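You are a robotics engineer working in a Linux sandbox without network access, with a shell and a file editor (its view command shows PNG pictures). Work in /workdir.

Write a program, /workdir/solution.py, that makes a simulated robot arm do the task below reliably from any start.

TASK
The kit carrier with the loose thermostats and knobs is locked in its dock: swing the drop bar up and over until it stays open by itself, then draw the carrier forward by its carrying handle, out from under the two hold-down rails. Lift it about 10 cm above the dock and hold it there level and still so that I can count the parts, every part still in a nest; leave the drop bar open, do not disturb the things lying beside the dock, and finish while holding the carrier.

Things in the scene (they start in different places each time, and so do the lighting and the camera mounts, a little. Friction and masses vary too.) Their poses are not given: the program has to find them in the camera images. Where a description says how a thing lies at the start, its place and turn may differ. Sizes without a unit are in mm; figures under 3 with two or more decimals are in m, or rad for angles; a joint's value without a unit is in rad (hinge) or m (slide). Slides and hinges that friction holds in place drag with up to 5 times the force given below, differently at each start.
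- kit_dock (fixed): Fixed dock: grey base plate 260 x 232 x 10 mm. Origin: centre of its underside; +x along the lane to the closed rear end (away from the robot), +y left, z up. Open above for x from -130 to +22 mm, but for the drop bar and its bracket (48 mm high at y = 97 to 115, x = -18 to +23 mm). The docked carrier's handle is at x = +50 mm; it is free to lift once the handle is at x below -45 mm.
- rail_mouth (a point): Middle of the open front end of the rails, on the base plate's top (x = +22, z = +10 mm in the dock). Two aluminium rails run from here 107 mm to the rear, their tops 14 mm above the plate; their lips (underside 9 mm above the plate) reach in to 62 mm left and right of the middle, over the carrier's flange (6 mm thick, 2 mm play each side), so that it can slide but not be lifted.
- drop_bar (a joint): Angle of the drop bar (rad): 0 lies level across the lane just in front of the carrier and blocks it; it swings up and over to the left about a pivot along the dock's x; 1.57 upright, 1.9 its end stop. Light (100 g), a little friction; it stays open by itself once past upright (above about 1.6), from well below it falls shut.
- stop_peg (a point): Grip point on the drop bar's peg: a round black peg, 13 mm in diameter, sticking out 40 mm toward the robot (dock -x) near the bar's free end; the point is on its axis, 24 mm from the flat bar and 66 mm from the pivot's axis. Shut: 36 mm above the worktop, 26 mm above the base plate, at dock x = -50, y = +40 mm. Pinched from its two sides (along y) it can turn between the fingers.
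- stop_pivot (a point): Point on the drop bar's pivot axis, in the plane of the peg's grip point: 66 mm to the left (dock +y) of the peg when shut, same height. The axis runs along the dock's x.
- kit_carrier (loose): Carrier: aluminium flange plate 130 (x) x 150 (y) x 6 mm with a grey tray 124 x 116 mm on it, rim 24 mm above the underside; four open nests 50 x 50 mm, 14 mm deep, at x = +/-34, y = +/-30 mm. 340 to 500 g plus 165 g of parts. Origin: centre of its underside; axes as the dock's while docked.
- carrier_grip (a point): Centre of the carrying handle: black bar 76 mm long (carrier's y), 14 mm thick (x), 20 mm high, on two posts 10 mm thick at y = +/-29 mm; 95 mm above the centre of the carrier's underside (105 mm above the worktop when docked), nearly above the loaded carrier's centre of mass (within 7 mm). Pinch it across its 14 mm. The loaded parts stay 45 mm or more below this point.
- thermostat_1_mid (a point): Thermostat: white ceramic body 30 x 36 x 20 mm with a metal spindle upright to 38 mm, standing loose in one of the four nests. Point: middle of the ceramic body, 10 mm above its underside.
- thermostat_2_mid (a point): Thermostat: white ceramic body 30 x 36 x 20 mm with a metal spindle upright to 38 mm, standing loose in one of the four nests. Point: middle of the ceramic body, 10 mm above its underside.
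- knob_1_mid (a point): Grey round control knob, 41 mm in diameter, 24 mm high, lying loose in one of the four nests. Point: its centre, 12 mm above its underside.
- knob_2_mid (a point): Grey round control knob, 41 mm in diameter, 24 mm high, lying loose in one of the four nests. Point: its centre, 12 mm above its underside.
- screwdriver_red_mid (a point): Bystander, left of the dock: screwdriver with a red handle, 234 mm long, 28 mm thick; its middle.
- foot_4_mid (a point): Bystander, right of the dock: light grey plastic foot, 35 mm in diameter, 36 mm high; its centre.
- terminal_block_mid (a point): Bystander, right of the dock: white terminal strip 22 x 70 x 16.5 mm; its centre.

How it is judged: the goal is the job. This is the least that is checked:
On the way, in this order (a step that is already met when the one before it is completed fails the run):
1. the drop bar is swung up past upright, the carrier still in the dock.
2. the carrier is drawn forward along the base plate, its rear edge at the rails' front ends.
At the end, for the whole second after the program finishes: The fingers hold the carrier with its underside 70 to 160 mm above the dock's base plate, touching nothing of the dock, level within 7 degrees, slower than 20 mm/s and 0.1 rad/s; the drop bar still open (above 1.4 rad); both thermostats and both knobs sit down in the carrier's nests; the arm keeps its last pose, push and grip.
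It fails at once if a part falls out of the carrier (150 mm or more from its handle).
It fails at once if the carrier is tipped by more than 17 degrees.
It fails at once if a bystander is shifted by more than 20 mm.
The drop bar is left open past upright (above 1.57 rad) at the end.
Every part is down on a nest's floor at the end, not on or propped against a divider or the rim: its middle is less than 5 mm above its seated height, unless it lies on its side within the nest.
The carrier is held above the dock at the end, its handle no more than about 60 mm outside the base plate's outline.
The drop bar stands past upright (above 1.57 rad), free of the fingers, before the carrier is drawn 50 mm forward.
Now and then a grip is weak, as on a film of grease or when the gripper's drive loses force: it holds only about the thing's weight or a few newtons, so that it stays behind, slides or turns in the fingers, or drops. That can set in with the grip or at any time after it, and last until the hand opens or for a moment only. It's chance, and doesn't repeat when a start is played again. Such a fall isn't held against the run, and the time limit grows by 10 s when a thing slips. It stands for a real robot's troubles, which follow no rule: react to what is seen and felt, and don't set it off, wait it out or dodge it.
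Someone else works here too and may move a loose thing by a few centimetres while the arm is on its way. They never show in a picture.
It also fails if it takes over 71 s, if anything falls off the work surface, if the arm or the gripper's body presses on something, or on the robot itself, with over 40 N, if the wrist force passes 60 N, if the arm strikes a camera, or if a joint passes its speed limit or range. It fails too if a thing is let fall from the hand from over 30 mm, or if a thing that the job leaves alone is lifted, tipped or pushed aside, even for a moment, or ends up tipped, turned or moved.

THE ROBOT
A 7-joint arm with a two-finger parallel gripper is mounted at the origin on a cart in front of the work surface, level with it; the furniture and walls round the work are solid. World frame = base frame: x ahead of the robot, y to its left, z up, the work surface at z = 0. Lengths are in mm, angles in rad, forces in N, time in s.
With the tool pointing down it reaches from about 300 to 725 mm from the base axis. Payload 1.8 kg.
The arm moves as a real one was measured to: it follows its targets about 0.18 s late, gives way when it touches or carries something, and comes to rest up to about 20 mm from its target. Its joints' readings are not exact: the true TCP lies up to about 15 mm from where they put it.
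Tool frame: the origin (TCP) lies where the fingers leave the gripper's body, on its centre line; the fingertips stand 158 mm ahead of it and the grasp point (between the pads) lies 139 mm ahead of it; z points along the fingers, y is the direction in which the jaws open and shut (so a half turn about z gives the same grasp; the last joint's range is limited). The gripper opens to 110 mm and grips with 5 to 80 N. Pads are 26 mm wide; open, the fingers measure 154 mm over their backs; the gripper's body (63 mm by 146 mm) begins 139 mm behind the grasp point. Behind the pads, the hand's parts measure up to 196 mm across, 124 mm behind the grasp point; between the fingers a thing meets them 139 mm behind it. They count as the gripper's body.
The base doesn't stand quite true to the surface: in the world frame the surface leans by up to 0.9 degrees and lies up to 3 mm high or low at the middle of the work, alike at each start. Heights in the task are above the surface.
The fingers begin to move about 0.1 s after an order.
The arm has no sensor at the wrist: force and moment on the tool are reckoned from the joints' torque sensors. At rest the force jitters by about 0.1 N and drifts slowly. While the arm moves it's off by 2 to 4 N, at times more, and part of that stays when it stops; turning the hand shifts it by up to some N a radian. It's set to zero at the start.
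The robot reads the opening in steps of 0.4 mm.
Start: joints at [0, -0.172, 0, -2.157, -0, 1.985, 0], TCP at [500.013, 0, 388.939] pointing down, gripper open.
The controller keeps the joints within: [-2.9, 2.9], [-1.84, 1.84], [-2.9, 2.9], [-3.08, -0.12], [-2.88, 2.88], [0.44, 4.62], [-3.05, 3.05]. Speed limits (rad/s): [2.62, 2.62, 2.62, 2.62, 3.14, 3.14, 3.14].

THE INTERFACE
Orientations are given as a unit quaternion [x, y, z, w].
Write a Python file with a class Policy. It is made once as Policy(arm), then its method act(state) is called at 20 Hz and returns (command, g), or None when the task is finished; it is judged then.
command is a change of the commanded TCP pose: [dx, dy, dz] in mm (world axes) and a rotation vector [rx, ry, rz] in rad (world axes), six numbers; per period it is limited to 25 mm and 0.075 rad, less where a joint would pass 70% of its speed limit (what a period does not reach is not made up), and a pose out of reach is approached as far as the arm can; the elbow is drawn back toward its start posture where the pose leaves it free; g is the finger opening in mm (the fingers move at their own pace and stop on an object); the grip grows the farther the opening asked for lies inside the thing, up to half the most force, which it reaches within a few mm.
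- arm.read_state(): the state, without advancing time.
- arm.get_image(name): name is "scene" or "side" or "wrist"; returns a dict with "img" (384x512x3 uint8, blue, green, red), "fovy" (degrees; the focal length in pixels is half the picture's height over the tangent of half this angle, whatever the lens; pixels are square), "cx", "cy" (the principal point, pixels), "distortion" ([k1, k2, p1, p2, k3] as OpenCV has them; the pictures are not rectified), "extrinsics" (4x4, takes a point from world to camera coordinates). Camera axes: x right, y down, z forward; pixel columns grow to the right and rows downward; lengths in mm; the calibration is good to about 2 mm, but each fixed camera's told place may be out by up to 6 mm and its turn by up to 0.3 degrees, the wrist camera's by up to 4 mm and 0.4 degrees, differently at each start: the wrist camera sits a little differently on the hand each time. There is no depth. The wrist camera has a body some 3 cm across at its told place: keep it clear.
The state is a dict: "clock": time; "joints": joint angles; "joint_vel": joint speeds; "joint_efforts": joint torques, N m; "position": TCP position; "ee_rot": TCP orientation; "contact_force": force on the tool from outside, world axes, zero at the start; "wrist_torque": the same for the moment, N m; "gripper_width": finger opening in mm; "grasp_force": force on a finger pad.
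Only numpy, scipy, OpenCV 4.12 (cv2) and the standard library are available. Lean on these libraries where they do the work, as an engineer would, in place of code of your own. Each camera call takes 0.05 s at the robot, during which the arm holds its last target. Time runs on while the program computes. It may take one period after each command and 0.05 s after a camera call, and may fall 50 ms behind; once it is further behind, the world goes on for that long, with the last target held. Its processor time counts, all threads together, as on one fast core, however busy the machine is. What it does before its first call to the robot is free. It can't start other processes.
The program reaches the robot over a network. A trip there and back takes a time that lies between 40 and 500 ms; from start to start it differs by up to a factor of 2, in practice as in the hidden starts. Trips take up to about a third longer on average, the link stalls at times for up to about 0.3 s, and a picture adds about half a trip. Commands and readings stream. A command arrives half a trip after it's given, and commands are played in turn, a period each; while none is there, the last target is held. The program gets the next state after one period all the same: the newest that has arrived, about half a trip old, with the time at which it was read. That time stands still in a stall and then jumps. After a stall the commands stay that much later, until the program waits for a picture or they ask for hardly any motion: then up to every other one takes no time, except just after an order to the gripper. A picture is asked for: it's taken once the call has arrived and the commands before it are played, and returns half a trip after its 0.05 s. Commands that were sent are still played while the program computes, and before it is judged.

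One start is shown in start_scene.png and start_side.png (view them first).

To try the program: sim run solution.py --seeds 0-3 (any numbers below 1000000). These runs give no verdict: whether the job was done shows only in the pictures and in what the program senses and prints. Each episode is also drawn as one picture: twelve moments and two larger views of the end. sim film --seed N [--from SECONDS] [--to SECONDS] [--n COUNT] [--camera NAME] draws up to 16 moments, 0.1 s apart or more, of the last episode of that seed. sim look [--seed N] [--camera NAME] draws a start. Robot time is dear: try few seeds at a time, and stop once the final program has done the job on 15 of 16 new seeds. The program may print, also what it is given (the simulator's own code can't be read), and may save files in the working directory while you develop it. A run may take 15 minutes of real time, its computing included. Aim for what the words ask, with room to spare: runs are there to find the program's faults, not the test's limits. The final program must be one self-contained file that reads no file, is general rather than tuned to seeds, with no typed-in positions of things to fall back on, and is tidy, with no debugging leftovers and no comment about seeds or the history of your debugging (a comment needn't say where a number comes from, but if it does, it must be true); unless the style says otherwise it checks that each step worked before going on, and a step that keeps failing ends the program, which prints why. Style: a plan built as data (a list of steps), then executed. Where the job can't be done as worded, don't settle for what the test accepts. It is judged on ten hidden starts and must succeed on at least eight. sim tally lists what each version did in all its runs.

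View /workdir/start_scene.png

View /workdir/start_side.png

```bash
cd /workdir; ls -la; sim --help; sim run --help; sim look --help; sim film --help; nproc; python3 -V
```

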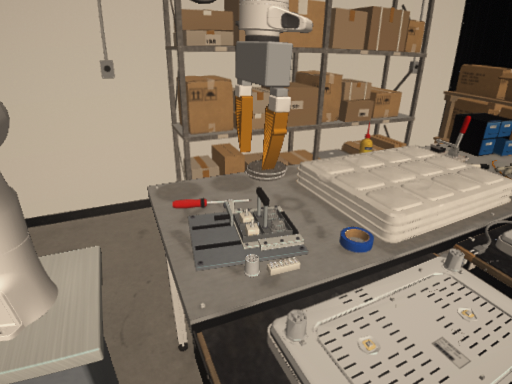

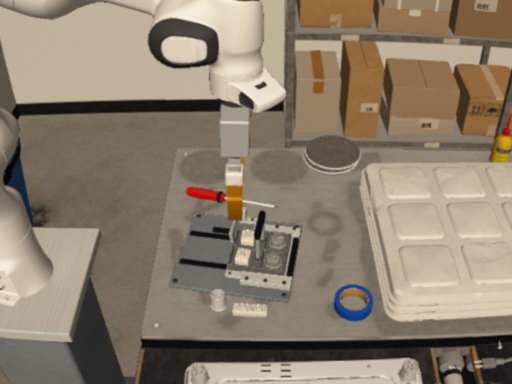

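```text
total 548
drwxr-xr-x  3 agent agent   4096 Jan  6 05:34 .
drwxr-xr-x 23 root  root    4096 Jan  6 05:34 ..
drwxr-xr-x  2 agent agent   4096 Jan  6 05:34 pics
-rw-r--r--  1 agent agent 258094 Jan  1  1970 start_scene.png
-rw-r--r--  1 agent agent 284447 Jan  1  1970 start_side.png
usage: sim [-h] {run,look,film,tally} ...

positional arguments:
  {run,look,film,tally}

options:
  -h, --help            show this help message and exit
usage: sim run [-h] [--seeds SEEDS] [--film] program

positional arguments:
  program

options:
  -h, --help     show this help message and exit
  --seeds SEEDS
  --film
usage: sim look [-h] [--seed SEED] [--camera CAMERA]

options:
  -h, --help       show this help message and exit
  --seed SEED
  --camera CAMERA
usage: sim film [-h] [--seed SEED] [--from START] [--to STOP] [--n N]
                [--camera CAMERA]

options:
  -h, --help       show this help message and exit
  --seed SEED
  --from START
  --to STOP
  --n N
  --camera CAMERA
4
Python 3.13.15
```

```bash
cd /workdir; sim look --seed 1 --camera wrist; sim look --seed 2; sim look --seed 3 --camera side; ls -la pics; sim tally; python3 -c "import matplotlib" ; pip list 2>/dev/null
```

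```text
picture: /workdir/pics/look_1.png
picture: /workdir/pics/look_2.png
picture: /workdir/pics/look_3.png
total 796
drwxr-xr-x 2 agent agent   4096 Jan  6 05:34 .
drwxr-xr-x 3 agent agent   4096 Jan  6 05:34 ..
-rw-r--r-- 1 agent agent 247098 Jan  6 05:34 look_1.png
-rw-r--r-- 1 agent agent 266215 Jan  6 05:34 look_2.png
-rw-r--r-- 1 agent agent 286897 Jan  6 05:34 look_3.png
no runs yet
Traceback (most recent call last):
  File "<string>", line 1, in <module>
    import matplotlib
ModuleNotFoundError: No module named 'matplotlib'
```

View /workdir/pics/look_1.png

View /workdir/pics/look_2.png

View /workdir/pics/look_3.png

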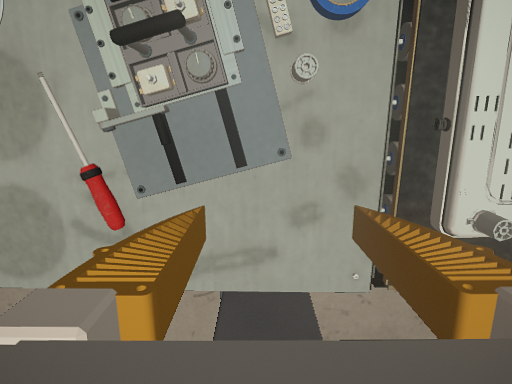

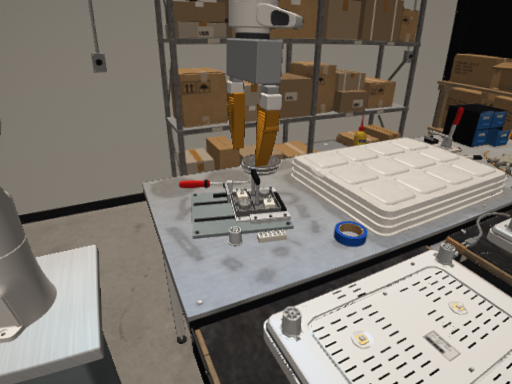

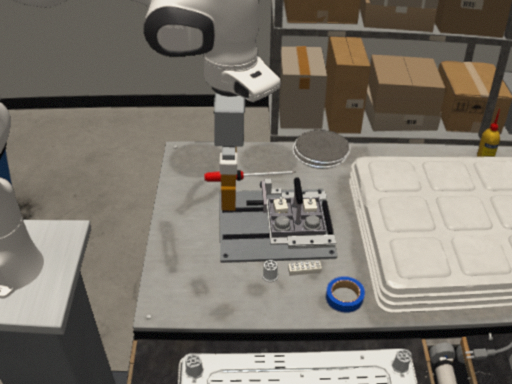

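```bash
cd /workdir; mkdir -p data; cat > probe.py <<'E'
import numpy as np, cv2, pickle, time, os
from scipy.spatial.transform import Rotation as R
class Policy:
    def __init__(s, arm):
        s.arm=arm; s.g=s.run(); s.rec=[]; s.log=[]
        s.tag=len([f for f in os.listdir('/workdir/data') if f.startswith('probe')])
        s.name='/workdir/data/probe_%d_%d.pkl'%(s.tag,int(time.time()*1000)%100000)
    def snap(s,names):
        for n in names:
            im=s.arm.get_image(n); st=s.arm.read_state()
            s.rec.append((n,im,st))
    def move(s,p,rot,T,g=110):
        n=int(T*20); p0=s.p.copy(); rv=(rot*s.r.inv()).as_rotvec(); last=0
        for i in range(1,n+1):
            u=i/n; u=u*u*(3-2*u)
            yield np.r_[(p-p0)*(u-last),rv*(u-last)],g
            last=u
        s.p=np.array(p,float); s.r=rot
        for i in range(20): yield np.zeros(6),g
    def run(s):
        st=s.st; print(st)
        s.p=np.array(st['position'],float); s.r=R.from_quat(st['ee_rot']); r0=s.r
        s.snap(['scene','side','wrist'])
        for n,im,_ in s.rec: print(n,{k:v for k,v in im.items() if k!='img'})
        yield from s.move(np.array([570,0,389.]),r0,1)
        s.snap(['scene','side','wrist']); print(s.p,s.st['position'],s.st['clock'],s.st['contact_force'])
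        yield from s.move(np.array([540,0,300.]),r0,1)
        s.snap(['scene','side','wrist']); print(s.p,s.st['position'],s.st['clock'],s.st['contact_force'])
        yield from s.move(np.array([470,0,290.]),R.from_rotvec([0,-0.4,0])*r0,1.5)
        s.snap(['scene','side','wrist']); print(s.p,s.st['position'],s.st['clock'],s.st['contact_force'])
        pickle.dump((s.rec,s.log),open(s.name,'wb'))
    def act(s,st):
        s.st=st; c=next(s.g,None); s.log.append((st,c)); return c
E
sim run probe.py --seeds 0-1; ls data
```

```text
seed 0: ran (9.85 s)
  peaks (forces smoothed over 0.04 s; joint_speed as a share of its limit): {'wrist_N': 0.9, 'joint_speed': 0.2}
  printed:
    {'clock': 0.0, 'joints': array([-2.45721474e-06, -1.60433917e-01,  5.17656044e-06, -2.15617049e+00,
            8.77033583e-07,  1.98544440e+00,  4.98184743e-06]), 'joint_vel': array([-2.12819640e-03, -6.53666052e-04, -1.55137659e-03, -9.25607085e-05,
            8.95225825e-04,  2.97035829e-03,  3.54762232e-04]), 'joint_efforts': array([ -0.15590441, -29.0480765 ,  -0.34231596,  26.03081965,
             0.739431  ,   2.85538735,  -0.03188252]), 'position': array([5.00855646e+02, 1.49235274e-03, 3.83577885e+02]), 'ee_rot': array([ 9.99986759e-01, -1.34532910e-06, -5.14606571e-03,  3.26661481e-08]), 'contact_force': array([0., 0., 0.]), 'wrist_torque': array([-0.00440378, -0.00284853, -0.00662398]), 'grasp_force': 0.0, 'gripper_width': 110.376}
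    scene {'fovy': 62.6226215998301, 'cx': 253.4958930791879, 'cy': 187.87322086306946, 'distortion': array([-0.08651449,  0.        ,  0.        ,  0.        ,  0.        ]), 'extrinsics': array([[ 9.06734773e-01, -4.20649461e-01, -2.97671357e-02,
            -4.42638570e+02],
           [-2.00325923e-01, -3.67547771e-01, -9.08172980e-01,
             2.39761605e+02],
           [ 3.71081630e-01,  8.29435150e-01, -4.17535336e-01,
             5.64712286e+02],
           [ 0.00000000e+00,  0.00000000e+00,  0.00000000e+00,
             1.00000000e+00]])}
    side {'fovy': 35.954132795002984, 'cx': 264.5551759523924, 'cy': 197.65050273448196, 'distortion': array([-0.25847399,  0.        ,  0.        ,  0.        ,  0.        ]), 'extrinsics': array([[ 9.99235488e-01, -3.54551231e-02, -1.64734329e-02,
            -5.49862958e+02],
           [-3.56384158e-02, -6.52835702e-01, -7.56660723e-01,
             1.75277859e+02],
           [ 1.60730539e-02,  7.56669334e-01, -6.53600166e-01,
             1.25602538e+03],
           [ 0.00000000e+00,  0.00000000e+00,  0.00000000e+00,
             1.00000000e+00]])}
    wrist {'fovy': 63.75513250514952, 'cx': 254.36143211892903, 'cy': 190.6873954487525, 'distortion': array([-0.01203569,  0.        ,  0.        ,  0.        ,  0.        ]), 'extrinsics': array([[ 7.44709455e-04, -9.99999592e-01, -5.10811269e-04,
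             1.99322034e+01],
           [-9.75488357e-01, -8.38859486e-04,  2.20049454e-01,
             4.59770384e+02],
           [-2.20049793e-01,  3.34417537e-04, -9.75488584e-01,
             5.59737866e+02],
           [ 0.00000000e+00,  0.00000000e+00,  0.00000000e+00,
             1.00000000e+00]])}
    [570.   0. 389.] [ 5.69690779e+02 -1.15682616e-03  3.85470638e+02] 2.4667 [ 0.31258966  1.75056123 -2.77637831]
    [540.   0. 300.] [5.40864609e+02 1.48690840e-03 2.99421528e+02] 4.9833 [ 0.05918298  0.41614168 -1.26075264]
    [470.   0. 290.] [4.74272913e+02 3.89309752e-04 2.87246204e+02] 7.9917 [ 1.00471313  0.48326177 -1.22995057]
seed 1: ran (9.8 s)
  peaks (forces smoothed over 0.04 s; joint_speed as a share of its limit): {'wrist_N': 0.9, 'joint_speed': 0.2}
  printed:
    {'clock': 0.0, 'joints': array([ 6.59125779e-07, -1.60431061e-01,  8.30546696e-07, -2.15617359e+00,
            1.75736148e-06,  1.98545264e+00, -1.17782718e-06]), 'joint_vel': array([-1.83145144e-03,  9.99598967e-05,  2.32023774e-03,  1.66296792e-03,
            1.14995370e-03,  1.43002028e-03,  9.36139696e-04]), 'joint_efforts': array([ -0.15360106, -29.03093738,  -0.33407656,  26.05122186,
             0.75469832,   2.86196997,  -0.03215088]), 'position': array([5.00856516e+02, 9.91583222e-04, 3.83575706e+02]), 'ee_rot': array([ 9.99986765e-01,  9.69926422e-07, -5.14492326e-03, -7.35273642e-07]), 'contact_force': array([0., 0., 0.]), 'wrist_torque': array([ 0.00653661, -0.01495546,  0.00442472]), 'grasp_force': 0.0, 'gripper_width': 110.376}
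    scene {'fovy': 62.6226215998301, 'cx': 253.4958930791879, 'cy': 187.87322086306946, 'distortion': array([-0.08651449,  0.        ,  0.        ,  0.        ,  0.        ]), 'extrinsics': array([[ 9.03542729e-01, -4.28488677e-01, -2.82663485e-03,
            -4.64904607e+02],
           [-1.82652438e-01, -3.79170306e-01, -9.07120701e-01,
             2.40929205e+02],
           [ 3.87619173e-01,  8.20138605e-01, -4.20861075e-01,
             5.36787910e+02],
           [ 0.00000000e+00,  0.00000000e+00,  0.00000000e+00,
             1.00000000e+00]])}
    side {'fovy': 35.954132795002984, 'cx': 264.5551759523924, 'cy': 197.65050273448196, 'distortion': array([-0.25847399,  0.        ,  0.        ,  0.        ,  0.        ]), 'extrinsics': array([[ 9.99902734e-01, -1.20915268e-02, -6.95108124e-03,
            -5.56546733e+02],
           [-1.32977489e-02, -6.76202091e-01, -7.36596159e-01,
             1.45032633e+02],
           [ 4.20623654e-03,  7.36616947e-01, -6.76297110e-01,
             1.27873341e+03],
           [ 0.00000000e+00,  0.00000000e+00,  0.00000000e+00,
             1.00000000e+00]])}
    wrist {'fovy': 63.75513250514952, 'cx': 254.36143211892903, 'cy': 190.6873954487525, 'distortion': array([-0.01203569,  0.        ,  0.        ,  0.        ,  0.        ]), 'extrinsics': array([[ 7.44894690e-04, -9.99999592e-01, -5.10775380e-04,
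             1.99382611e+01],
           [-9.75488319e-01, -8.39032339e-04,  2.20049619e-01,
             4.59771626e+02],
           [-2.20049958e-01,  3.34341625e-04, -9.75488546e-01,
             5.59735109e+02],
           [ 0.00000000e+00,  0.00000000e+00,  0.00000000e+00,
             1.00000000e+00]])}
    [570.   0. 389.] [5.69687869e+02 2.61602989e-03 3.85470002e+02] 2.4667 [-0.48446921  0.68474923 -0.02284788]
    [540.   0. 300.] [5.40864440e+02 2.24459990e-03 2.99424812e+02] 4.9667 [-0.28112764  0.88668257 -1.29838382]
    [470.   0. 290.] [ 4.74273380e+02 -1.66184923e-03  2.87250784e+02] 7.9667 [-1.90501979  0.11167674  1.24291729]
seed 0 drawn, picture: /workdir/pics/film_2_0.png
seed 1 drawn, picture: /workdir/pics/film_2_1.png
2 run
probe_0_6511.pkl
probe_0_6611.pkl
```

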